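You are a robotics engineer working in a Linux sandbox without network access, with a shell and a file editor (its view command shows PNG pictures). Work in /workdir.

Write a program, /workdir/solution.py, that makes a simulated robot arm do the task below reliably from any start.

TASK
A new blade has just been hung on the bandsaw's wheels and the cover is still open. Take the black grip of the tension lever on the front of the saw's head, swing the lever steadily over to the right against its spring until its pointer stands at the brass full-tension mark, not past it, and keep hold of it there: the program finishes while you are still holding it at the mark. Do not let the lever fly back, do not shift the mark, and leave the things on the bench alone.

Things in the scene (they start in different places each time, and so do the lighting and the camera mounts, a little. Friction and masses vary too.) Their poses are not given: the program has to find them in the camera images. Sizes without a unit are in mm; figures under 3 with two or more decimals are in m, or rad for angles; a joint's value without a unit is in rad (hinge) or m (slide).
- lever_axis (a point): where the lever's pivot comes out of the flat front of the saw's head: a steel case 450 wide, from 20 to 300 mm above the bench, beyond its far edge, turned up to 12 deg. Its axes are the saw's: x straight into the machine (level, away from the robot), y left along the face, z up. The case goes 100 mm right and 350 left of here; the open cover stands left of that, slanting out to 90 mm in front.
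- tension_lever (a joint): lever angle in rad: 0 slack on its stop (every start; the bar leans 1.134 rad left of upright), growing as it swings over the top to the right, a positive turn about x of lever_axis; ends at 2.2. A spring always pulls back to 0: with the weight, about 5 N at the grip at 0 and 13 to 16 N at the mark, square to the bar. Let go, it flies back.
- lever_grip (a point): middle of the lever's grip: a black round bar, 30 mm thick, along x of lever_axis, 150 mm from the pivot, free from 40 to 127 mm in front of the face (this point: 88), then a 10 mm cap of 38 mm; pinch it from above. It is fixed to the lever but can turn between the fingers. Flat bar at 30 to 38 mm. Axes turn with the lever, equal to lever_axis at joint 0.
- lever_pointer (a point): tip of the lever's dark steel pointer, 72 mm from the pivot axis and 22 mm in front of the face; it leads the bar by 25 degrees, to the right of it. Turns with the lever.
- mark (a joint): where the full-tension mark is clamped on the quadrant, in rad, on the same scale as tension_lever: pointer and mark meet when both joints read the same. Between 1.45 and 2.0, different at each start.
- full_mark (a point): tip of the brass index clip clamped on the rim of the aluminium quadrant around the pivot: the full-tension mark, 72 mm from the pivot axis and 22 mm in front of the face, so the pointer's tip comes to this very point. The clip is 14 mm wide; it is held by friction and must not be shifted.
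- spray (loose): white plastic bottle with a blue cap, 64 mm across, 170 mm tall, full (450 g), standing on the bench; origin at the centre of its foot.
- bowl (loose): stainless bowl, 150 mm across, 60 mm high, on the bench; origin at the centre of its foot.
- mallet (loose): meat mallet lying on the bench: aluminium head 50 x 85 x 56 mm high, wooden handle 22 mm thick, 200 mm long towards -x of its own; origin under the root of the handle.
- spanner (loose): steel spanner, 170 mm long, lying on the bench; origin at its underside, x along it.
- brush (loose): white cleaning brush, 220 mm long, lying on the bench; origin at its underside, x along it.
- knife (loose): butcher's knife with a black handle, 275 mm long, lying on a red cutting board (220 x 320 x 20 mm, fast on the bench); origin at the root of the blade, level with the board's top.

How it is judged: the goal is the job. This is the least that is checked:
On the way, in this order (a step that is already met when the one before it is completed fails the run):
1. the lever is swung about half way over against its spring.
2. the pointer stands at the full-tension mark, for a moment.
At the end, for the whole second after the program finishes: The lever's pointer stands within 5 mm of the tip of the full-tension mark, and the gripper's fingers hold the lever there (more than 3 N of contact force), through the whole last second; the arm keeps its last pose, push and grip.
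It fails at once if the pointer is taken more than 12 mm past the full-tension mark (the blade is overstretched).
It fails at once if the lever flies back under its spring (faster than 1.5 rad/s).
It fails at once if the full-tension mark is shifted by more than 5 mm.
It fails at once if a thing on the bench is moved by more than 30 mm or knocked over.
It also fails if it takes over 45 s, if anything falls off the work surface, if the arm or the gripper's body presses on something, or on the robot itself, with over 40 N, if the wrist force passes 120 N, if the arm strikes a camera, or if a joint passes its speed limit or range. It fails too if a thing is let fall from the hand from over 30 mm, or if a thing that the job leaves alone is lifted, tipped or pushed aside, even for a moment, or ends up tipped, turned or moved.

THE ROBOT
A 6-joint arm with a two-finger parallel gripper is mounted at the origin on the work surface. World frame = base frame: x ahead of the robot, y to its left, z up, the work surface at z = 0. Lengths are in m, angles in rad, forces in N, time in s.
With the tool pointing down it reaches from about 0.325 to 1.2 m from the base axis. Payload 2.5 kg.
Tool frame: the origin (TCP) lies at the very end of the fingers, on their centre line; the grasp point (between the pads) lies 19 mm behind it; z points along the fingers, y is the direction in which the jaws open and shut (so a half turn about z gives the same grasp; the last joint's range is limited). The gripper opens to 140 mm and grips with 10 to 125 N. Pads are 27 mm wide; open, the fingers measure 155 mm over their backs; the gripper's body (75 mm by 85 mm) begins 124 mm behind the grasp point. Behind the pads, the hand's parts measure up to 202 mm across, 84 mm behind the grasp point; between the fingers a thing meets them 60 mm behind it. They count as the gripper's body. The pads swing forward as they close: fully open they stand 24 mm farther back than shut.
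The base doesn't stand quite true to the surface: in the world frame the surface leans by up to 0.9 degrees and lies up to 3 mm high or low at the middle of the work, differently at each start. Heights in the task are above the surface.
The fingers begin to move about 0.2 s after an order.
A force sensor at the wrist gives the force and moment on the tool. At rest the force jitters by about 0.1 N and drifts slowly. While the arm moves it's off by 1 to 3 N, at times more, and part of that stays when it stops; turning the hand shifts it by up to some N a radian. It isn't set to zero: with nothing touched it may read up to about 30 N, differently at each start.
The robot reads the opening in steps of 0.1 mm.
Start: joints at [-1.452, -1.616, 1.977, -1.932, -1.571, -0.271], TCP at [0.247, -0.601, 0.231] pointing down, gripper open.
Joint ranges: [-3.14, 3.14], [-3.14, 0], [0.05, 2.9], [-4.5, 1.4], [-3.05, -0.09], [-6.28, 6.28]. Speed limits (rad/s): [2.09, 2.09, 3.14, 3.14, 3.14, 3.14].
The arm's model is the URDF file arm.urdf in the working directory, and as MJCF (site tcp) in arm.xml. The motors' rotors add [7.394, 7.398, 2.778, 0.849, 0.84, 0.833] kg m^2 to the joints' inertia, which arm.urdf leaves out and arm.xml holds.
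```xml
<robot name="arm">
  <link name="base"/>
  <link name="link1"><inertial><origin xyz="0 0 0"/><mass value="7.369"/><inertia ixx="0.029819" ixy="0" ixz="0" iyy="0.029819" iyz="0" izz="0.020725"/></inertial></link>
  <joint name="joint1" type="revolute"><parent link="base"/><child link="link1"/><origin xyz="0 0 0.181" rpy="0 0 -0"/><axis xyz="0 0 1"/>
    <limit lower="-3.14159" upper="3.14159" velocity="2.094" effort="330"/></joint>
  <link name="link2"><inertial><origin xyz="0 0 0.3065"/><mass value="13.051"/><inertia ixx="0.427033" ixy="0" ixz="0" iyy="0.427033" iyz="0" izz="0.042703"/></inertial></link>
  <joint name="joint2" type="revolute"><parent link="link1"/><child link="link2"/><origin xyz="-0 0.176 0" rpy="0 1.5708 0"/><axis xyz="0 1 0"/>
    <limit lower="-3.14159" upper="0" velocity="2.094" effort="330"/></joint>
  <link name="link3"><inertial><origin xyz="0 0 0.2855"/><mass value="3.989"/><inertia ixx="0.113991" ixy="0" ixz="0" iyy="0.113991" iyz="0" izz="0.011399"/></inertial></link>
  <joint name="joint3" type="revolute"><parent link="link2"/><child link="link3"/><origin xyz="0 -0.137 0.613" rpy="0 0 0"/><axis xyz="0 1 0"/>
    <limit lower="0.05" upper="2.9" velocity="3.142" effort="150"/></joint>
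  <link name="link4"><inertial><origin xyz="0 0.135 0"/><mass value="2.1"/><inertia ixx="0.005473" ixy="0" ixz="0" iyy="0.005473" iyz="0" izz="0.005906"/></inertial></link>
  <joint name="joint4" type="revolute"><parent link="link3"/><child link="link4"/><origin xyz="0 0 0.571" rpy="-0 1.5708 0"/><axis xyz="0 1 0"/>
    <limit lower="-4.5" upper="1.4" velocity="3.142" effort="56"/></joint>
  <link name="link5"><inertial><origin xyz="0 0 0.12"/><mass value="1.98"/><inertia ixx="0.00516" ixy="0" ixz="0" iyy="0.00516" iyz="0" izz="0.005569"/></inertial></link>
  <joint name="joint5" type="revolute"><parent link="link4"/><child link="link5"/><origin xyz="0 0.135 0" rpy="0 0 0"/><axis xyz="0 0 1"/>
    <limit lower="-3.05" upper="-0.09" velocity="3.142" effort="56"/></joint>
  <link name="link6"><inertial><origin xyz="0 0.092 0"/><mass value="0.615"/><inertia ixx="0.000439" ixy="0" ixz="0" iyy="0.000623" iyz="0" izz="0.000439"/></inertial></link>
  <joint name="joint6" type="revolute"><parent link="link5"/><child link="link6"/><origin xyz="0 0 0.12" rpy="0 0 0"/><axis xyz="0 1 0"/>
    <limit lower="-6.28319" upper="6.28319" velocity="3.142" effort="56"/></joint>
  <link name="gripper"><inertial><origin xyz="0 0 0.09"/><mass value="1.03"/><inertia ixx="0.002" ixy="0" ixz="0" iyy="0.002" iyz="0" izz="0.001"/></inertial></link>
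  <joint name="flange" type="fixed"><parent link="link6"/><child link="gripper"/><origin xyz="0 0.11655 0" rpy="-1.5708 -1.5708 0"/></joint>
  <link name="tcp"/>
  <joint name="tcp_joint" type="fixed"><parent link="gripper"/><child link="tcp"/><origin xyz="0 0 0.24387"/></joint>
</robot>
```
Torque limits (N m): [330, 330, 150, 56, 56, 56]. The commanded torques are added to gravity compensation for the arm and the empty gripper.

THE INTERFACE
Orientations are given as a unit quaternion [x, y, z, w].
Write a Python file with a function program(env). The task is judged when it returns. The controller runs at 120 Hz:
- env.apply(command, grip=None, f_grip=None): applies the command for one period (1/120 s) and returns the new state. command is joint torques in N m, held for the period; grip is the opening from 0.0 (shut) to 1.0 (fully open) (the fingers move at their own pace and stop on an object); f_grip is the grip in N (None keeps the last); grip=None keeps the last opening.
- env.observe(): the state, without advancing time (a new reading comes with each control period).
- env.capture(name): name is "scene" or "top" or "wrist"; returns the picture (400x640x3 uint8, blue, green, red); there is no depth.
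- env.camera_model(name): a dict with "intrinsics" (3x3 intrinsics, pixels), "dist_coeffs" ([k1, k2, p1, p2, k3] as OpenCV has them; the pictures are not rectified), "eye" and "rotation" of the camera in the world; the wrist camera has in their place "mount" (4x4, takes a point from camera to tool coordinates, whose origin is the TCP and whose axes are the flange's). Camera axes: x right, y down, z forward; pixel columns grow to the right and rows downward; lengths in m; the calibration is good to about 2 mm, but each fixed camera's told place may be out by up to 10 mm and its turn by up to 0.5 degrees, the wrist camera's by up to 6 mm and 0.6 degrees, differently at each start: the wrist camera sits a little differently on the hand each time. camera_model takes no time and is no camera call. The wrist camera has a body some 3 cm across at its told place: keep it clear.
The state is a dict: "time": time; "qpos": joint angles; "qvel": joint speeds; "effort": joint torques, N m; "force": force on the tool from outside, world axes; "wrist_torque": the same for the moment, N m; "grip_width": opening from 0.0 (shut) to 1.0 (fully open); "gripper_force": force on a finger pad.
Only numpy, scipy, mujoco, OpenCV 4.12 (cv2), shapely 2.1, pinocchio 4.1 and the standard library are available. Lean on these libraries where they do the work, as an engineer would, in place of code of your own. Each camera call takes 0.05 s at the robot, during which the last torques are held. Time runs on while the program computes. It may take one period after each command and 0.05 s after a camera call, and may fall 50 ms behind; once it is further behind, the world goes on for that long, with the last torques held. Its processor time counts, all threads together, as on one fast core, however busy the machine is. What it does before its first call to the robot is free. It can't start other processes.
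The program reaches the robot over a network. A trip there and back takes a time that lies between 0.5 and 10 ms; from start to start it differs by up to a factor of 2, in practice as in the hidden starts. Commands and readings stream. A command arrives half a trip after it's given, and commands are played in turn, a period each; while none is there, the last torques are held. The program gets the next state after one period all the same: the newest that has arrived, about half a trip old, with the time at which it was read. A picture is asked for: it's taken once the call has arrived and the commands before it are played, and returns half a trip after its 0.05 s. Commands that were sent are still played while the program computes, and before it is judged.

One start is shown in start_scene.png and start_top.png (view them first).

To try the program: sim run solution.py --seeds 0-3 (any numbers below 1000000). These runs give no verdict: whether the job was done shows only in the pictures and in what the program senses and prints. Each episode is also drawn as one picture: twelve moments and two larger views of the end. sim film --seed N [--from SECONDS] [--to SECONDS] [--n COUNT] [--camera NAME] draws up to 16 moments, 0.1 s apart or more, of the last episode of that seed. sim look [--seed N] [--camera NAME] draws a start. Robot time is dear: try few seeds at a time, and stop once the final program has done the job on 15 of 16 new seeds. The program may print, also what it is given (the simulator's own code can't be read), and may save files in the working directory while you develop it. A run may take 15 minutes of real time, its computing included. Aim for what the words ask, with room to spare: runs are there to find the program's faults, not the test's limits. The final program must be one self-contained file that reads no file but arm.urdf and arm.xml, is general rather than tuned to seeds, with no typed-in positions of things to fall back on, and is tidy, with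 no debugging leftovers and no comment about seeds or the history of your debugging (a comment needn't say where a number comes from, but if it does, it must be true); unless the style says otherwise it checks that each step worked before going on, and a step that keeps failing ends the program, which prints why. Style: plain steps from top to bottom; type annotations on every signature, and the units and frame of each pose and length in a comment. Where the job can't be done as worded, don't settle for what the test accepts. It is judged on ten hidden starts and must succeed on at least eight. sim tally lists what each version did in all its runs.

View /workdir/start_scene.png

View /workdir/start_top.png

```bash
cd /workdir; ls -la; cat arm.xml; sim --help; sim run --help; sim look --help; sim film --help; nproc
```

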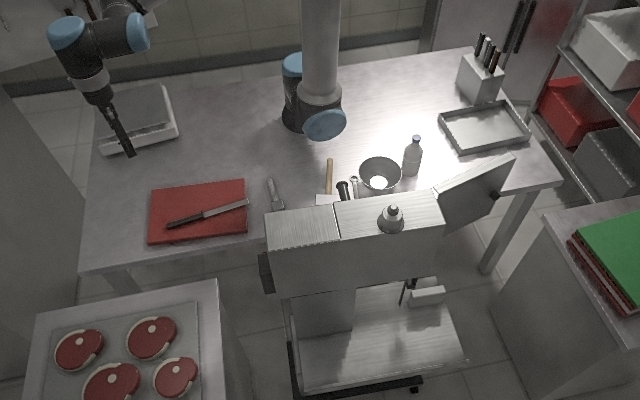

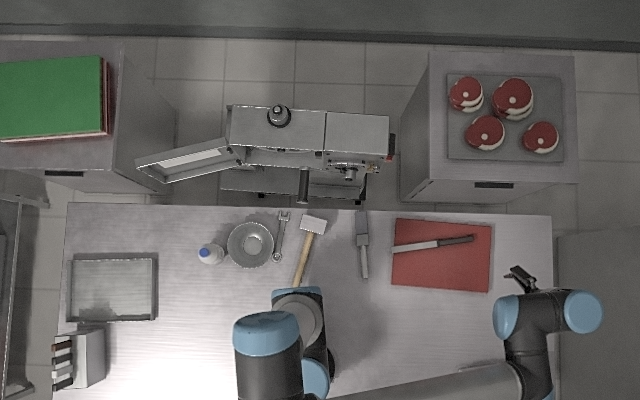

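```text
total 692
drwxr-xr-x  3 agent agent   4096 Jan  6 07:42 .
drwxr-xr-x 23 root  root    4096 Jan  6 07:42 ..
-rw-r--r--  1 agent agent   2862 Jan  1  1970 arm.urdf
-rw-r--r--  1 agent agent   1916 Jan  1  1970 arm.xml
drwxr-xr-x  2 agent agent   4096 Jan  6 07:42 pics
-rw-r--r--  1 agent agent 345665 Jan  1  1970 start_scene.png
-rw-r--r--  1 agent agent 338891 Jan  1  1970 start_top.png
<mujoco model="arm">
  <compiler angle="radian" eulerseq="XYZ"/>
  <worldbody>
    <body name="link1" pos="0 0 0.181" euler="0 0 -0">
      <joint name="joint1" axis="0 0 1" range="-3.14159 3.14159" armature="7.39"/>
      <inertial pos="0 0 0" mass="7.369" fullinertia="0.029819 0.029819 0.020725 0 0 0"/>
      <body name="link2" pos="-0 0.176 0" euler="0 1.5708 0">
        <joint name="joint2" axis="0 1 0" range="-3.14159 0" armature="7.4"/>
        <inertial pos="0 0 0.3065" mass="13.051" fullinertia="0.427033 0.427033 0.042703 0 0 0"/>
        <body name="link3" pos="0 -0.137 0.613" euler="0 0 0">
          <joint name="joint3" axis="0 1 0" range="0.05 2.9" armature="2.78"/>
          <inertial pos="0 0 0.2855" mass="3.989" fullinertia="0.113991 0.113991 0.011399 0 0 0"/>
          <body name="link4" pos="0 0 0.571" euler="-0 1.5708 0">
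            <joint name="joint4" axis="0 1 0" range="-4.5 1.4" armature="0.849"/>
            <inertial pos="0 0.135 0" mass="2.1" fullinertia="0.005473 0.005473 0.005906 0 0 0"/>
            <body name="link5" pos="0 0.135 0" euler="0 0 0">
              <joint name="joint5" axis="0 0 1" range="-3.05 -0.09" armature="0.84"/>
              <inertial pos="0 0 0.12" mass="1.98" fullinertia="0.00516 0.00516 0.005569 0 0 0"/>
              <body name="link6" pos="0 0 0.12" euler="0 0 0">
                <joint name="joint6" axis="0 1 0" range="-6.28319 6.28319" armature="0.833"/>
                <inertial pos="0 0.092 0" mass="0.615" fullinertia="0.000439 0.000623 0.000439 0 0 0"/>
                <body name="gripper" pos="0 0.11655 0" euler="-1.5708 -1.5708 0">
                  <inertial pos="0 0 0.090" mass="1.03" diaginertia="0.002 0.002 0.001"/>
                  <site name="tcp" pos="0 0 0.24387"/>
                </body>
              </body>
            </body>
          </body>
        </body>
      </body>
    </body>
  </worldbody>
</mujoco>usage: sim [-h] {run,look,film,tally} ...

positional arguments:
  {run,look,film,tally}

options:
  -h, --help            show this help message and exit
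usage: sim run [-h] [--seeds SEEDS] [--film] program

positional arguments:
  program

options:
  -h, --help     show this help message and exit
  --seeds SEEDS
  --film
usage: sim look [-h] [--seed SEED] [--camera CAMERA]

options:
  -h, --help       show this help message and exit
  --seed SEED
  --camera CAMERA
usage: sim film [-h] [--seed SEED] [--from START] [--to STOP] [--n N]
                [--camera CAMERA]

options:
  -h, --help       show this help message and exit
  --seed SEED
  --from START
  --to STOP
  --n N
  --camera CAMERA
4
```

```bash
cd /workdir; for s in 1 2 3; do sim look --seed $s --camera top; done; sim look --seed 1 --camera wrist; sim look --seed 1 --camera scene; ls pics
cat > probe.py <<'E'
import numpy as np, cv2
def program(env):
    np.set_printoptions(precision=4, suppress=True)
    for n in ("scene","top","wrist"):
        print(n, env.camera_model(n))
    print(env.observe())
E
sim run probe.py --seeds 1
```

```text
picture: /workdir/pics/look_1.png
picture: /workdir/pics/look_2.png
picture: /workdir/pics/look_3.png
picture: /workdir/pics/look_4.png
picture: /workdir/pics/look_5.png
look_1.png
look_2.png
look_3.png
look_4.png
look_5.png
seed 1: ran (1.3 s)
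  peaks (forces smoothed over 0.04 s; joint_speed as a share of its limit): {'wrist_N': 0.03, 'joint_speed': 0.0}
  printed:
    scene {'intrinsics': array([[456.4782,   0.    , 321.5104],
           [  0.    , 456.4782, 197.5162],
           [  0.    ,   0.    ,   1.    ]]), 'dist_coeffs': array([0.0256, 0.    , 0.    , 0.    , 0.    ]), 'eye': array([ 1.3441, -0.1999,  1.2689]), 'rotation': array([ 0.7342,  0.6061, -0.1997, -0.2318])}
    top {'intrinsics': array([[518.7194,   0.    , 327.4573],
           [  0.    , 518.7194, 204.3869],
           [  0.    ,   0.    ,   1.    ]]), 'dist_coeffs': array([-0.0425,  0.    ,  0.    ,  0.    ,  0.    ]), 'eye': array([ 0.3262, -0.0322,  1.7191]), 'rotation': array([ 0.7114, -0.7005,  0.0454, -0.0349])}
    wrist {'intrinsics': array([[349.035 ,   0.    , 317.0742],
           [  0.    , 349.035 , 199.9806],
           [  0.    ,   0.    ,   1.    ]]), 'dist_coeffs': array([-0.0205,  0.    ,  0.    ,  0.    ,  0.    ]), 'mount': array([[ 0.0001, -0.9759, -0.2184,  0.0717],
           [ 1.    ,  0.0003, -0.0007,  0.0197],
           [ 0.0008, -0.2184,  0.9759, -0.2224],
           [ 0.    ,  0.    ,  0.    ,  1.    ]])}
    {'time': 0.0, 'qpos': array([-1.452 , -1.6159,  1.9783, -1.9316, -1.5708, -0.271 ]), 'qvel': array([-0.0006,  0.0006, -0.0026, -0.0001,  0.0032,  0.0025]), 'effort': array([  0.5452, -40.1399, -44.6337,  -4.304 ,   0.0753,   0.0463]), 'force': array([ 1.2705, -7.8936, -3.6073]), 'wrist_torque': array([0.0255, 0.0036, 0.0105]), 'gripper_force': 0.0, 'grip_width': 0.9998857142857142}
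1 run
```

```bash
cd /workdir; python3 -c "
import cv2,numpy as np
I=[cv2.imread(f'pics/look_{i}.png') for i in range(1,6)]
print([i.shape for i in I])
I=[cv2.resize(i,(640,400)) for i in I]
cv2.imwrite('m.png',np.vstack([np.hstack(I[:2]),np.hstack(I[2:4]),np.hstack([I[4],I[4]*0])]))
t=cv2.imread('start_top.png');cv2.imwrite('z.png',cv2.resize(t[90:240,200:420],None,fx=6,fy=6,interpolation=cv2.INTER_CUBIC))
"
```

View /workdir/m.png

View /workdir/z.png

```text
[(400, 640, 3), (400, 640, 3), (400, 640, 3), (400, 640, 3), (400, 640, 3)]
```

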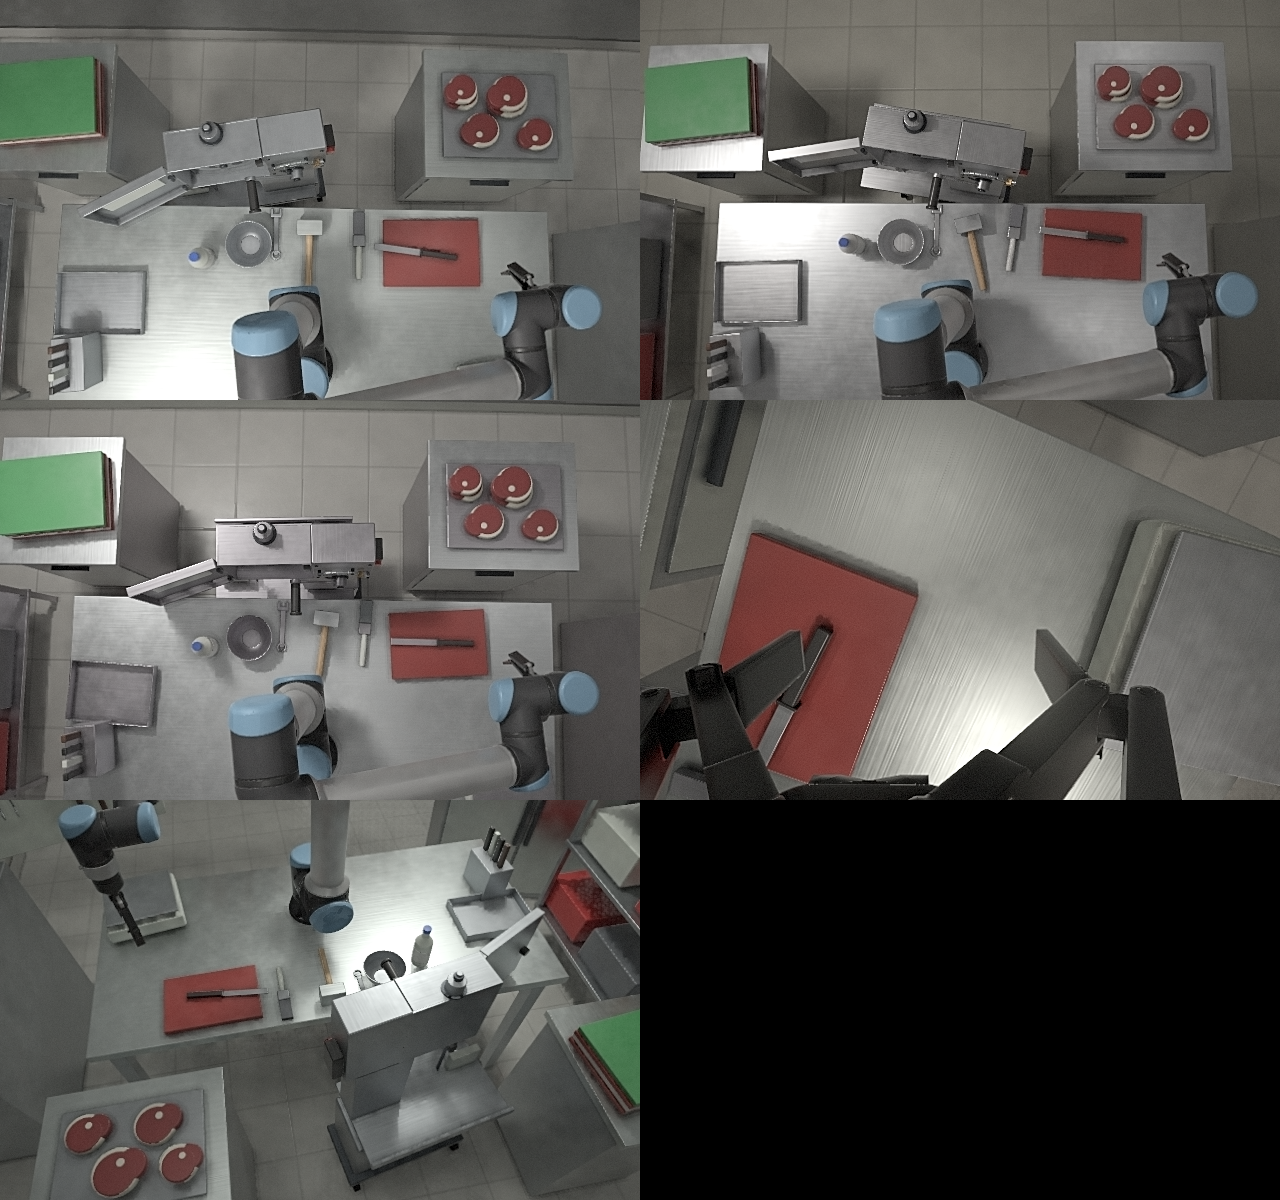

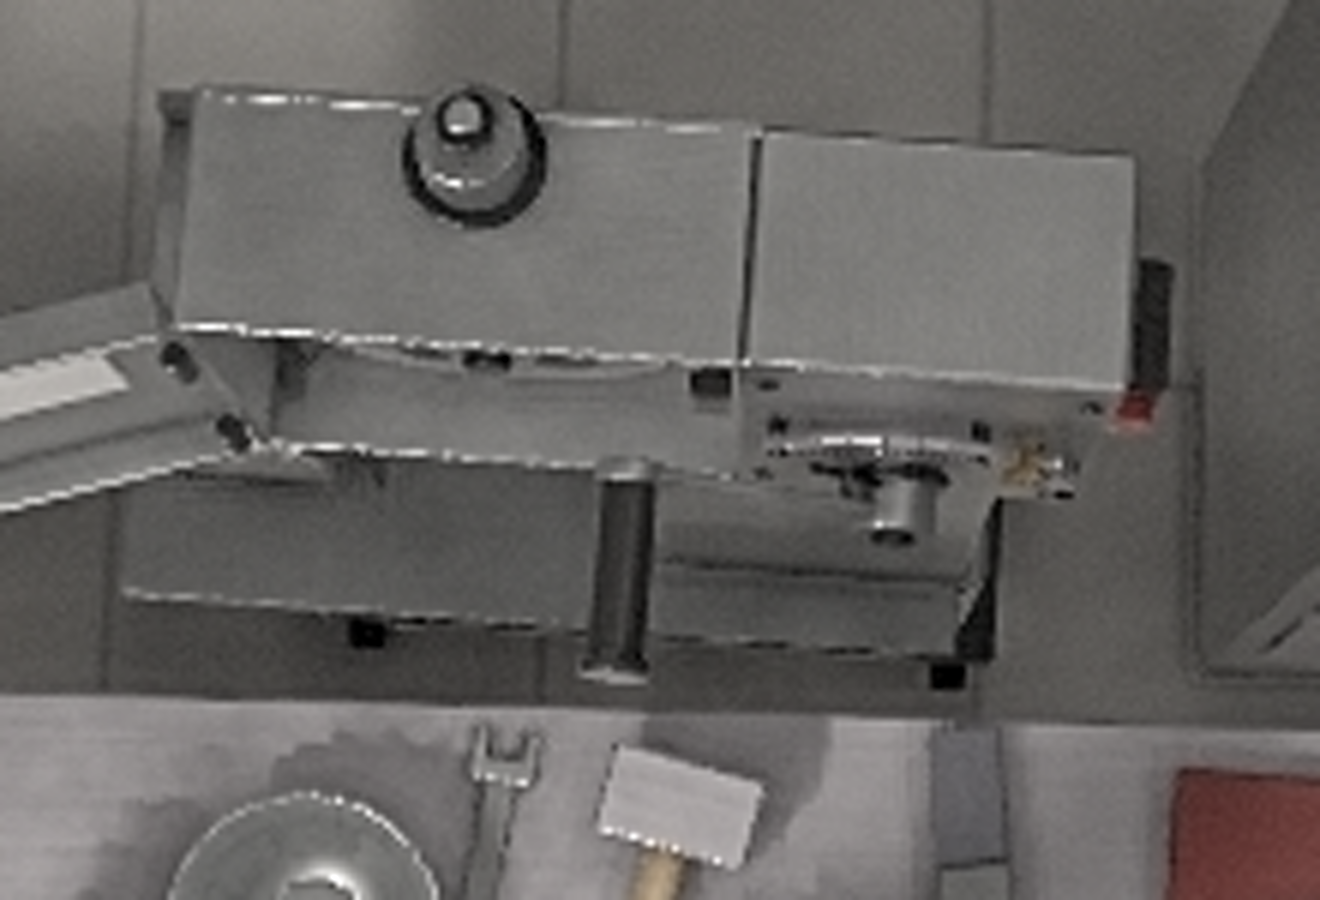

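```bash
cd /workdir; cat > g.py <<'E'
import numpy as np, cv2, mujoco
from scipy.spatial.transform import Rotation as R
np.set_printoptions(precision=3, suppress=True)
K=np.array([[518.7194,0,327.4573],[0,518.7194,204.3869],[0,0,1]]);D=np.array([-0.0425,0,0,0,0]);eye=np.array([0.3262,-0.0322,1.7191]);Rm=R.from_quat([0.7114,-0.7005,0.0454,-0.0349]).as_matrix()
def bp(u,v,z):
    n=cv2.undistortPoints(np.array([[[u,v]]],float),K,D)[0,0];d=Rm@np.r_[n,1];return eye+d*(z-eye[2])/d[2]
print('top corners',bp(167,172,.3),bp(326,147,.3),bp(319,109,.3))
print('grip',bp(251,180,.22),bp(256,210,.22),'pivot',bp(297,172,.16),'mark',bp(318,163,.19))
print('bench',bp(62,207,0),bp(548,212,0), 'spray',bp(195,257,.17))
m=mujoco.MjModel.from_xml_path('arm.xml');d=mujoco.MjData(m);d.qpos[:]=[-1.452, -1.616, 1.977, -1.932, -1.571, -0.271];mujoco.mj_forward(m,d);print(d.site_xpos,d.site_xmat.reshape(3,3),d.xpos)
t=cv2.imread('pics/look_1.png');cv2.imwrite('z.png',cv2.resize(t[90:240,150:370],None,fx=6,fy=6,interpolation=cv2.INTER_CUBIC))
E
python3 g.py
```

View /workdir/z.png

```text
top corners [0.571 0.394 0.3  ] [ 0.649 -0.046  0.3  ] [ 0.758 -0.024  0.3  ]
grip [0.565 0.171 0.22 ] [0.478 0.154 0.22 ] pivot [0.602 0.04  0.16 ] mark [ 0.625 -0.024  0.19 ]
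bench [0.499 0.832 0.   ] [ 0.509 -0.802  0.   ] spray [0.34  0.337 0.17 ]
[[ 0.247 -0.602  0.231]] [[ 0.38  -0.925 -0.   ]
 [-0.925 -0.38  -0.   ]
 [ 0.     0.    -1.   ]] [[ 0.     0.     0.   ]
 [ 0.     0.     0.181]
 [ 0.175  0.021  0.181]
 [ 0.035  0.032  0.793]
 [ 0.099 -0.498  0.592]
 [ 0.233 -0.482  0.592]
 [ 0.247 -0.601  0.592]
 [ 0.247 -0.601  0.475]]
```

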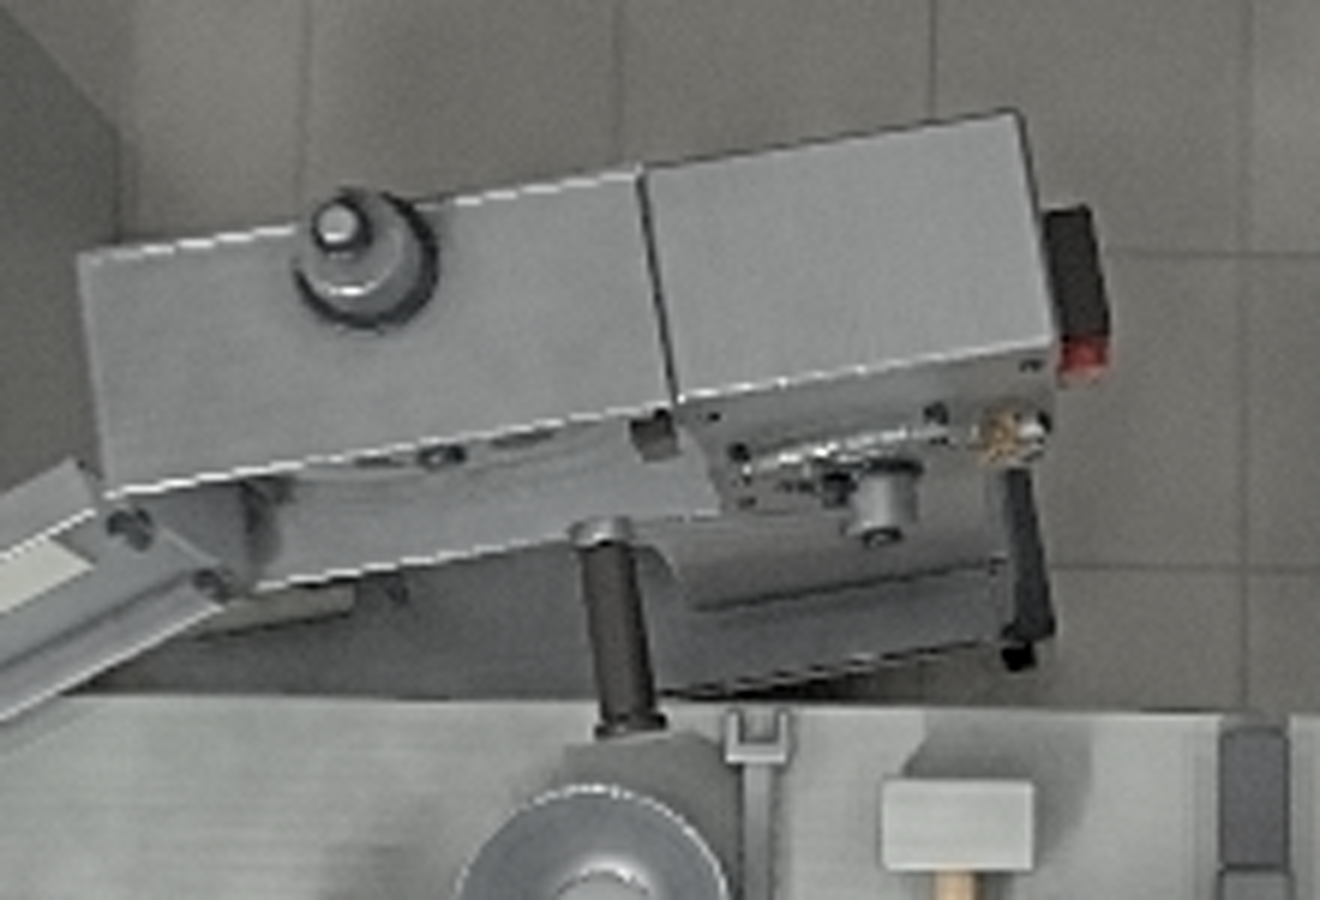

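```bash
cd /workdir; mkdir -p data; cat > core.py <<'E'
import numpy as np, cv2, mujoco, pickle, time
from scipy.spatial.transform import Rotation
DT=1/120
class Arm:
    def __init__(s,env):
        s.m=mujoco.MjModel.from_xml_path('arm.xml');s.m.opt.gravity[:]=0;s.d=mujoco.MjData(s.m)
        s.env=env;s.st=env.observe();s.q=np.array(s.st['qpos']);s.I=np.zeros(6);s.log=[]
    def fk(s,q):
        s.d.qpos[:]=q;mujoco.mj_kinematics(s.m,s.d);mujoco.mj_comPos(s.m,s.d)
        J=np.zeros((6,6));mujoco.mj_jacSite(s.m,s.d,J[:3],J[3:],0)
        return s.d.site_xpos[0].copy(),s.d.site_xmat[0].reshape(3,3).copy(),J
    def ik(s,p,R,q):
        q=q.copy()
        for _ in range(100):
            p0,R0,J=s.fk(q);e=np.r_[p-p0,Rotation.from_matrix(R@R0.T).as_rotvec()]
            if np.abs(e).max()<1e-6:return q
            dq=np.linalg.solve(J.T@J+1e-6*np.eye(6),J.T@e);q+=dq*min(1,.3/np.abs(dq).max())
        raise RuntimeError('ik')
    def step(s,q,v,a,**k):
        qm,vm=s.st['qpos'],s.st['qvel'];s.d.qpos[:]=qm;s.d.qvel[:]=v;mujoco.mj_forward(s.m,s.d)
        M=np.zeros((6,6));mujoco.mj_fullM(s.m,M,s.d.qM) if hasattr(s.d,'qM') else mujoco.mj_fullM(s.m,s.d,M)
        e=q-qm;s.I+=M@e*DT*900
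        tau=M@(a+260*e+30*(v-vm))+s.I+s.d.qfrc_bias
        s.st=s.env.apply(tau,**k);s.q=q
        s.log.append(np.r_[s.st['time'],q,v,a,s.st['qpos'],s.st['qvel'],tau,s.I,s.st['force']])
    def movej(s,q1,T=None,**k):
        q0=s.q.copy();D=q1-q0;T=T or max(1.,1.875*np.abs(D/np.array([1.2,1.2,1.6,1.6,1.6,2])).max());n=int(T/DT)
        for i in range(1,n+1):
            u=i/n;s.step(q0+D*(10*u**3-15*u**4+6*u**5),D*(30*u**2-60*u**3+30*u**4)/T,D*(60*u-180*u**2+120*u**3)/T**2,**k)
    def hold(s,T,**k):
        for _ in range(int(T/DT)):s.step(s.q,np.zeros(6),np.zeros(6),**k)
def toolR(yaw,tilt,roll=0):
    return Rotation.from_euler('ZYX',[yaw,-tilt,roll]).as_matrix()@np.array([[-1,0,0],[0,1,0],[0,0,-1.]])
E
cat > t.py <<'E'
from core import *
class E:
    def observe(s):return {'qpos':np.array([-1.452, -1.616, 1.977, -1.932, -1.571, -0.271])}
print(mujoco.__version__)
np.set_printoptions(precision=2, suppress=True)
a=Arm(E());q=np.array([0,-1.6,2.0,-1.9,-1.57,-3.1+1.57]);print(a.fk(q)[:2])
for q6 in (-3.,3.):
  q=np.array([0,-1.6,2.0,-1.9,-1.57,q6])
  for p,y,t in [((.45,.05,.36),0,.4),((.5,.05,.3),0,.6),((.52,.05,.26),0,.7),((.5,.1,.33),0,.3),((.53,.17,.2),0.2,0),((.53,-.1,.24),0.2,0),((.5,-.05,.27),.6,.7),((.5,.1,.3),-.4,.6)]:
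    try:
        r=a.ik(np.array(p),toolR(y,t),q);print(p,y,t,r,a.d.xpos[4:7].ravel())
    except Exception as e:print(p,e)
E
python3 t.py
```

```text
3.10.0
(array([0.6 , 0.17, 0.2 ]), array([[ 0.04,  1.  , -0.07],
       [ 1.  , -0.04,  0.  ],
       [-0.  , -0.07, -1.  ]]))
(0.45, 0.05, 0.36) 0 0.4 [-0.43 -2.33  2.29 -1.9  -1.41 -3.54] [ 0.15 -0.03  0.65  0.21  0.1   0.65  0.31  0.05  0.69]
(0.5, 0.05, 0.3) 0 0.6 [-0.45 -2.33  2.49 -2.29 -1.32 -3.52] [ 0.15 -0.03  0.53  0.2   0.09  0.53  0.3   0.05  0.6 ]
(0.52, 0.05, 0.26) 0 0.7 [-0.47 -2.29  2.61 -2.53 -1.28 -3.51] [ 0.14 -0.03  0.46  0.2   0.09  0.46  0.29  0.05  0.54]
(0.5, 0.1, 0.33) 0 0.3 [-0.19 -2.11  2.23 -1.98 -1.51 -3.33] [ 0.25 -0.01  0.64  0.28  0.12  0.64  0.39  0.1   0.67]
(0.53, 0.17, 0.2) 0.2 0 [-0.01 -1.76  2.16 -1.97 -1.57 -3.35] [0.41 0.04 0.56 0.41 0.17 0.56 0.53 0.17 0.56]
(0.53, -0.1, 0.24) 0.2 0 [-0.51 -1.82  2.13 -1.88 -1.57 -3.86] [ 0.36 -0.16  0.6   0.43 -0.04  0.6   0.53 -0.1   0.6 ]
(0.5, -0.05, 0.27) 0.6 0.7 [-1.04 -2.21  2.42 -1.73 -0.87 -4.8 ] [ 0.13 -0.15  0.55  0.25 -0.08  0.55  0.31 -0.18  0.55]
(0.5, 0.1, 0.3) -0.4 0.6 [ 0.02 -2.15  2.43 -2.42 -1.8  -2.79] [0.21 0.04 0.53 0.21 0.18 0.53 0.31 0.18 0.6 ]
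(0.45, 0.05, 0.36) 0 0.4 [-0.43 -2.33  2.29 -1.9  -1.41  2.74] [ 0.15 -0.03  0.65  0.21  0.1   0.65  0.31  0.05  0.69]
(0.5, 0.05, 0.3) 0 0.6 [-0.45 -2.33  2.49 -2.29 -1.32  2.76] [ 0.15 -0.03  0.53  0.2   0.09  0.53  0.3   0.05  0.6 ]
(0.52, 0.05, 0.26) 0 0.7 [-0.47 -2.29  2.61 -2.53 -1.28  2.77] [ 0.14 -0.03  0.46  0.2   0.09  0.46  0.29  0.05  0.54]
(0.5, 0.1, 0.33) 0 0.3 [-0.19 -2.11  2.23 -1.98 -1.51  2.96] [ 0.25 -0.01  0.64  0.28  0.12  0.64  0.39  0.1   0.67]
(0.53, 0.17, 0.2) 0.2 0 [-0.01 -1.76  2.16 -1.97 -1.57  2.93] [0.41 0.04 0.56 0.41 0.17 0.56 0.53 0.17 0.56]
(0.53, -0.1, 0.24) 0.2 0 [-0.51 -1.82  2.13 -1.88 -1.57  2.43] [ 0.36 -0.16  0.6   0.43 -0.04  0.6   0.53 -0.1   0.6 ]
(0.5, -0.05, 0.27) 0.6 0.7 [-1.04 -2.21  2.42 -1.73 -0.87  1.48] [ 0.13 -0.15  0.55  0.25 -0.08  0.55  0.31 -0.18  0.55]
(0.5, 0.1, 0.3) -0.4 0.6 [ 0.02 -2.15  2.43 -2.42 -1.8   3.49] [0.21 0.04 0.53 0.21 0.18 0.53 0.31 0.18 0.6 ]
```

```bash
cd /workdir; (cat core.py; cat <<'E'
def program(env):
    a=Arm(env);out={'cams':{n:env.camera_model(n) for n in('top','scene','wrist')},'top':env.capture('top'),'scene':env.capture('scene'),'views':[]}
    a.hold(.1)
    p,R,_=a.fk(a.q);a.movej(a.ik(p+[0,0,.15],R,a.q))
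    q=np.array([0,-1.6,2.0,-1.9,-1.57,3.])
    for p,y,t in [((.46,.04,.36),0,.35),((.52,.04,.32),0,.6),((.52,-.04,.32),.45,.5),((.52,.12,.33),-.3,.5),((.53,.1,.34),0,0)]:
        a.movej(a.ik(np.array(p),toolR(y,t),q));a.hold(.4)
        out['views'].append((a.st['qpos'],env.capture('wrist')));a.st=env.observe()
    out['log']=np.array(a.log)
    pickle.dump(out,open('data/p_%d.pkl'%int(abs(out['cams']['top']['eye'][0])*1e6),'wb'))
    print(out['cams']['top']['eye'],out['cams']['wrist'])
E
) > probe.py; sim run probe.py --seeds 1-2; ls data
python3 -c "
import pickle,glob,cv2,numpy as np
for i,f in enumerate(sorted(glob.glob('data/p_*'))):
    o=pickle.load(open(f,'rb'));I=[v[1] for v in o['views']]+[o['top']]
    cv2.imwrite(f'm{i}.png',np.vstack([np.hstack(I[k:k+2]) for k in (0,2,4)]))
"
```

View /workdir/m0.png

View /workdir/m1.png

```text
seed 1: stopped at 0.12 s: the program stopped with an error, or used up its computing time (0.12 s)
  peaks (forces smoothed over 0.04 s; joint_speed as a share of its limit): {'wrist_N': 0.02, 'joint_speed': 0.0}
  printed:
    Traceback (most recent call last):
      File "/workdir/probe.py", line 36, in program
        a.hold(.1)
        ~~~~~~^^^^
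      File "/workdir/probe.py", line 31, in hold
        for _ in range(int(T/DT)):s.step(s.q,np.zeros(6),np.zeros(6),**k)
                                  ~~~~~~^^^^^^^^^^^^^^^^^^^^^^^^^^^^^^^^^
      File "/workdir/probe.py", line 21, in step
        M=np.zeros((6,6));mujoco.mj_fullM(s.m,M,s.d.qM) if hasattr(s.d,'qM') else mujoco.mj_fullM(s.m,s.d,M)
                          ~~~~~~~~~~~~~~~^^^^^^^^^^^^^^
    TypeError: mj_fullM(): incompatible function arguments. The following argument types are supported:
        1. (m: mujoco._structs.MjModel, d: mujoco._structs.MjData, dst: typing.Annotated[numpy.typing.NDArray[numpy.float64], "[m, n]", "flags.writeable", "flags.c_contiguous"]) -> None
    
    Invoked with: <mujoco._structs.MjModel object at 0x7f3085f7d4f0>, array([[0., 0., 0., 0., 0., 0.],
           [0., 0., 0., 0., 0., 0.],
           [0., 0., 0., 0., 0., 0.],
           [0., 0., 0., 0., 0., 0.],
           [0., 0., 0., 0., 0., 0.],
           [0., 0., 0., 0., 0., 0.]]), array([ 1.03416205e+01,  1.32003248e+01, -1.14422036e+00,  5.77350817e+00,
            1.74526980e+00,  2.64372564e-01,  9.63420171e-01,  4.01104115e-01,
            2.23742169e-01,  4.69810997e-02,  8.97156150e-01, -5.52785426e-09,
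           -3.01374567e-08, -2.88195925e-08,  1.68580064e-01,  8.34623000e-01,
           -1.98100814e-08,  7.35586831e-08,  1.39696332e-07, -6.11973859e-08,
           -1.62299798e-03])
seed 2: stopped at 0.12 s: the program stopped with an error, or used up its computing time (0.12 s)
  peaks (forces smoothed over 0.04 s; joint_speed as a share of its limit): {'wrist_N': 0.02, 'joint_speed': 0.0}
  printed:
    Traceback (most recent call last):
      File "/workdir/probe.py", line 36, in program
        a.hold(.1)
        ~~~~~~^^^^
      File "/workdir/probe.py", line 31, in hold
        for _ in range(int(T/DT)):s.step(s.q,np.zeros(6),np.zeros(6),**k)
                                  ~~~~~~^^^^^^^^^^^^^^^^^^^^^^^^^^^^^^^^^
      File "/workdir/probe.py", line 21, in step
        M=np.zeros((6,6));mujoco.mj_fullM(s.m,M,s.d.qM) if hasattr(s.d,'qM') else mujoco.mj_fullM(s.m,s.d,M)
                          ~~~~~~~~~~~~~~~^^^^^^^^^^^^^^
    TypeError: mj_fullM(): incompatible function arguments. The following argument types are supported:
        1. (m: mujoco._structs.MjModel, d: mujoco._structs.MjData, dst: typing.Annotated[numpy.typing.NDArray[numpy.float64], "[m, n]", "flags.writeable", "flags.c_contiguous"]) -> None
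    
    Invoked with: <mujoco._structs.MjModel object at 0x7fba18928070>, array([[0., 0., 0., 0., 0., 0.],
           [0., 0., 0., 0., 0., 0.],
           [0., 0., 0., 0., 0., 0.],
           [0., 0., 0., 0., 0., 0.],
           [0., 0., 0., 0., 0., 0.],
           [0., 0., 0., 0., 0., 0.]]), array([ 1.03415538e+01,  1.32002042e+01, -1.14420805e+00,  5.77350551e+00,
            1.74520815e+00,  2.64380466e-01,  9.63420171e-01,  4.01102786e-01,
            2.23729731e-01,  4.69826759e-02,  8.97156150e-01,  7.83866911e-07,
            4.27361083e-06,  4.08656209e-06,  1.68576241e-01,  8.34623000e-01,
           -1.98086621e-08,  3.39171310e-08,  1.00049812e-07, -1.00844550e-07,
           -1.62299788e-03])
2 run
```

```text
The path /workdir/m0.png does not exist. Please provide a valid path.
```

```text
The path /workdir/m1.png does not exist. Please provide a valid path.
```

```bash
cd /workdir; sed -i "s/mujoco.mj_fullM(s.m,M,s.d.qM) if hasattr(s.d,'qM') else //" core.py probe.py; sim run probe.py --seeds 1-2; ls data
python3 -c "
import pickle,glob,cv2,numpy as np
for i,f in enumerate(sorted(glob.glob('data/p_*'))):
    o=pickle.load(open(f,'rb'));I=[v[1] for v in o['views']]+[o['top']]
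    cv2.imwrite(f'm{i}.png',np.vstack([np.hstack(I[k:k+2]) for k in (0,2,4)]))
"
```

View /workdir/m0.png

View /workdir/m1.png

```text
seed 1: ran (12.0 s)
  peaks (forces smoothed over 0.04 s; joint_speed as a share of its limit): {'wrist_N': 1.45, 'joint_speed': 0.64}
  printed:
    [ 0.32622779 -0.03217077  1.71910156] {'intrinsics': array([[349.03497611,   0.        , 317.07420122],
           [  0.        , 349.03497611, 199.98057725],
           [  0.        ,   0.        ,   1.        ]]), 'dist_coeffs': array([-0.02051491,  0.        ,  0.        ,  0.        ,  0.        ]), 'mount': array([[ 1.03914895e-04, -9.75867823e-01, -2.18362042e-01,
             7.16677408e-02],
           [ 9.99999687e-01,  2.72562706e-04, -7.42209180e-04,
             1.96828040e-02],
           [ 7.83815405e-04, -2.18361897e-01,  9.75867546e-01,
            -2.22352846e-01],
           [ 0.00000000e+00,  0.00000000e+00,  0.00000000e+00,
             1.00000000e+00]])}
seed 2: ran (11.98 s)
  peaks (forces smoothed over 0.04 s; joint_speed as a share of its limit): {'wrist_N': 1.5, 'joint_speed': 0.64}
  printed:
    [ 0.30166148 -0.08207597  1.72118875] {'intrinsics': array([[349.03497611,   0.        , 317.07420122],
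           [  0.        , 349.03497611, 199.98057725],
           [  0.        ,   0.        ,   1.        ]]), 'dist_coeffs': array([-0.02051491,  0.        ,  0.        ,  0.        ,  0.        ]), 'mount': array([[ 1.03914895e-04, -9.75867823e-01, -2.18362042e-01,
             7.16660090e-02],
           [ 9.99999687e-01,  2.72562706e-04, -7.42209180e-04,
             1.96823688e-02],
           [ 7.83815405e-04, -2.18361897e-01,  9.75867546e-01,
            -2.22354224e-01],
           [ 0.00000000e+00,  0.00000000e+00,  0.00000000e+00,
             1.00000000e+00]])}
seed 1 drawn, picture: /workdir/pics/film_5_1.png
seed 2 drawn, picture: /workdir/pics/film_5_2.png
2 run
p_301661.pkl
p_326227.pkl
```

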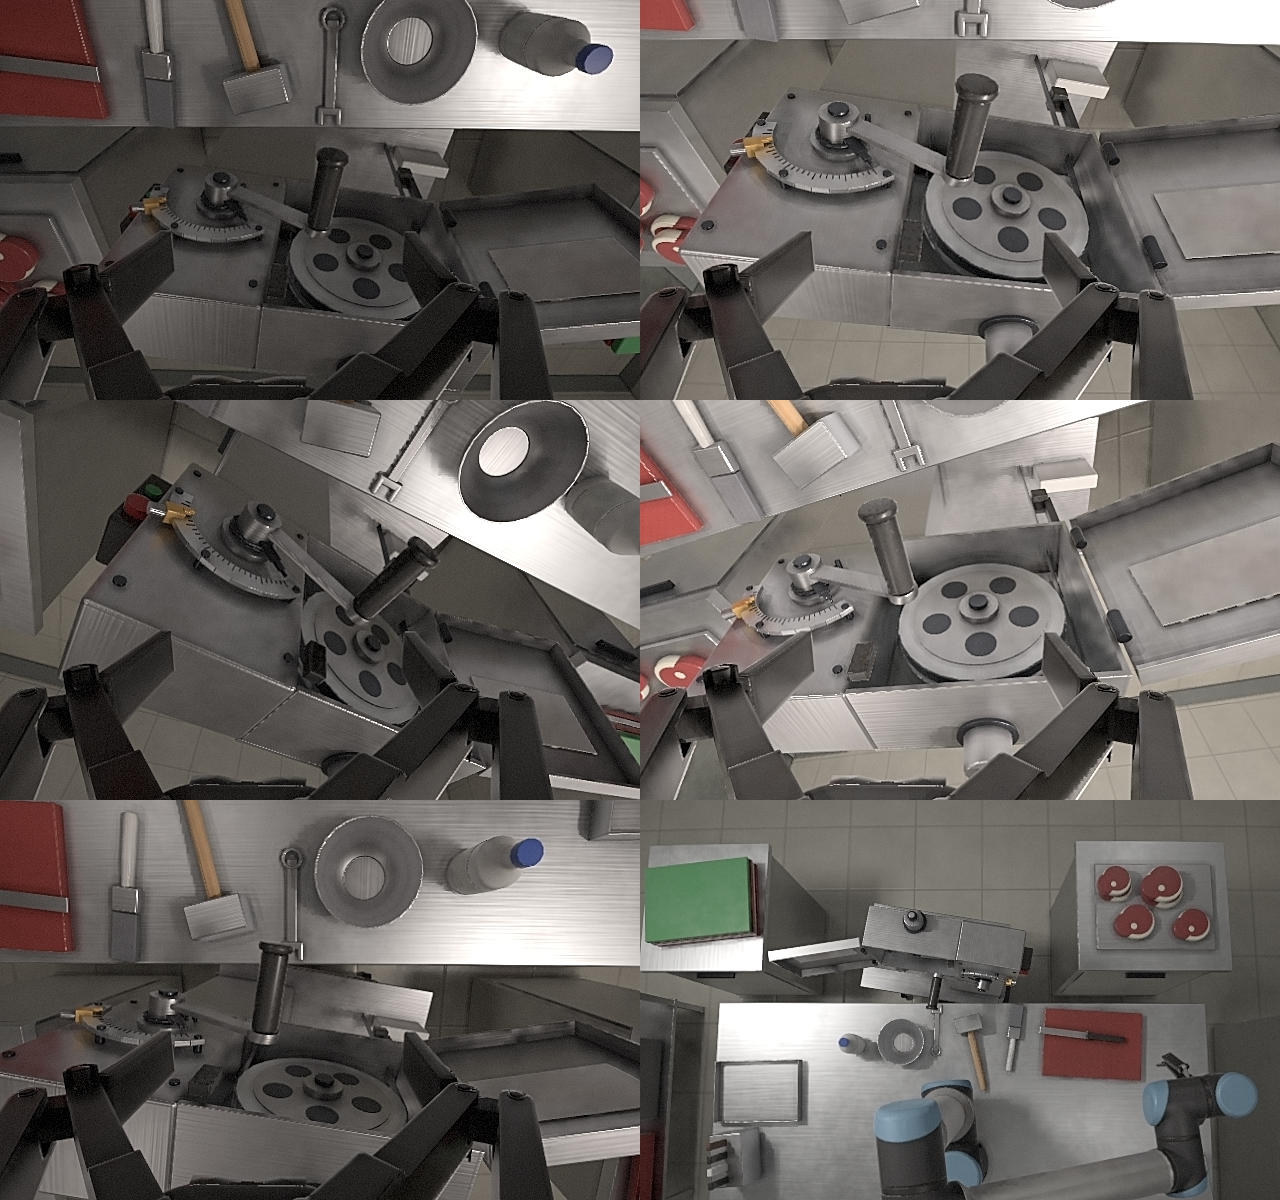

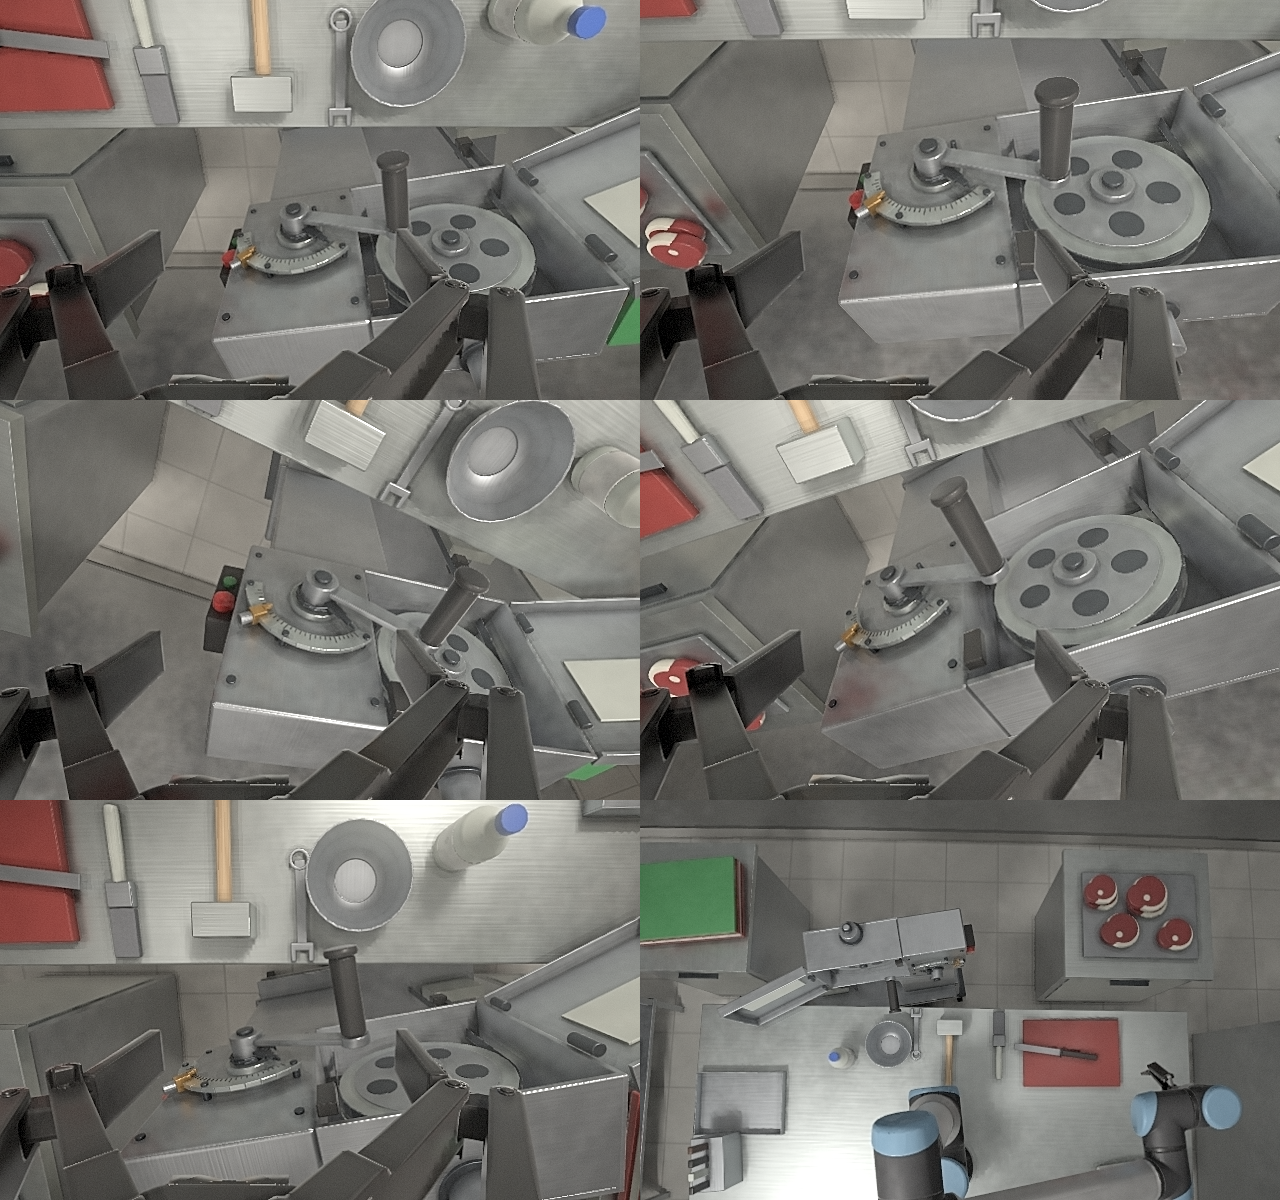

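```bash
cd /workdir; python3 -c "
import pickle,glob,cv2,numpy as np
np.set_printoptions(precision=4,suppress=True,linewidth=150)
O=[pickle.load(open(f,'rb')) for f in sorted(glob.glob('data/p_*'))]
def z(I,x,y):return cv2.resize(I[y:y+200,x:x+320],None,fx=4,fy=4,interpolation=cv2.INTER_CUBIC)
cv2.imwrite('z.png',np.vstack([z(O[0]['views'][1][1],60,60),z(O[1]['views'][2][1],190,130)]))
import matplotlib;matplotlib.use('Agg');import matplotlib.pyplot as P
L=O[0]['log'];f,A=P.subplots(4,1,figsize=(14,12))
A[0].plot(L[:,0],L[:,1:7]-L[:,19:25]);A[1].plot(L[:,0],L[:,25:31]);A[2].plot(L[:,0],L[:,37:43]);A[3].plot(L[:,0],L[:,43:46]);P.savefig('c.png')
"
```

View /workdir/z.png

View /workdir/c.png

```text
Traceback (most recent call last):
  File "<string>", line 7, in <module>
    import matplotlib;matplotlib.use('Agg');import matplotlib.pyplot as P
    ^^^^^^^^^^^^^^^^^
ModuleNotFoundError: No module named 'matplotlib'
```

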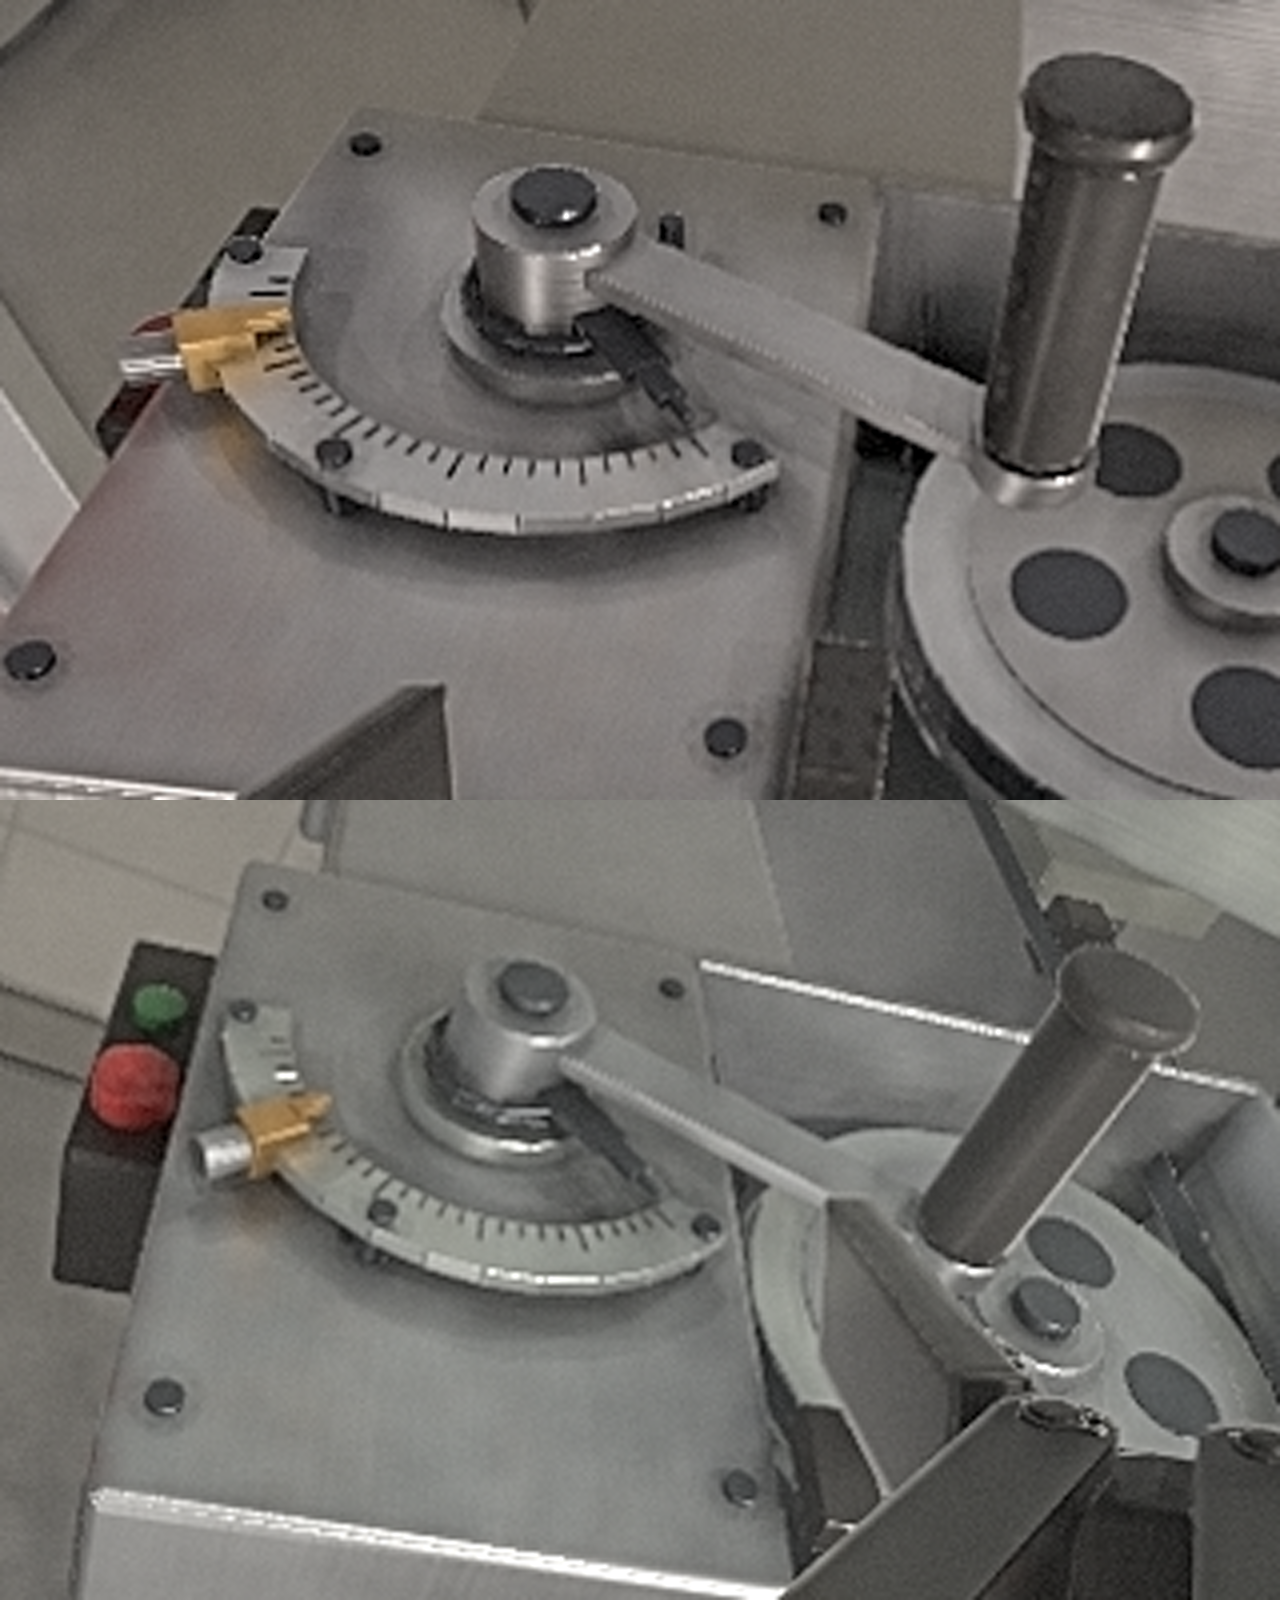

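```text
The path /workdir/c.png does not exist. Please provide a valid path.
```

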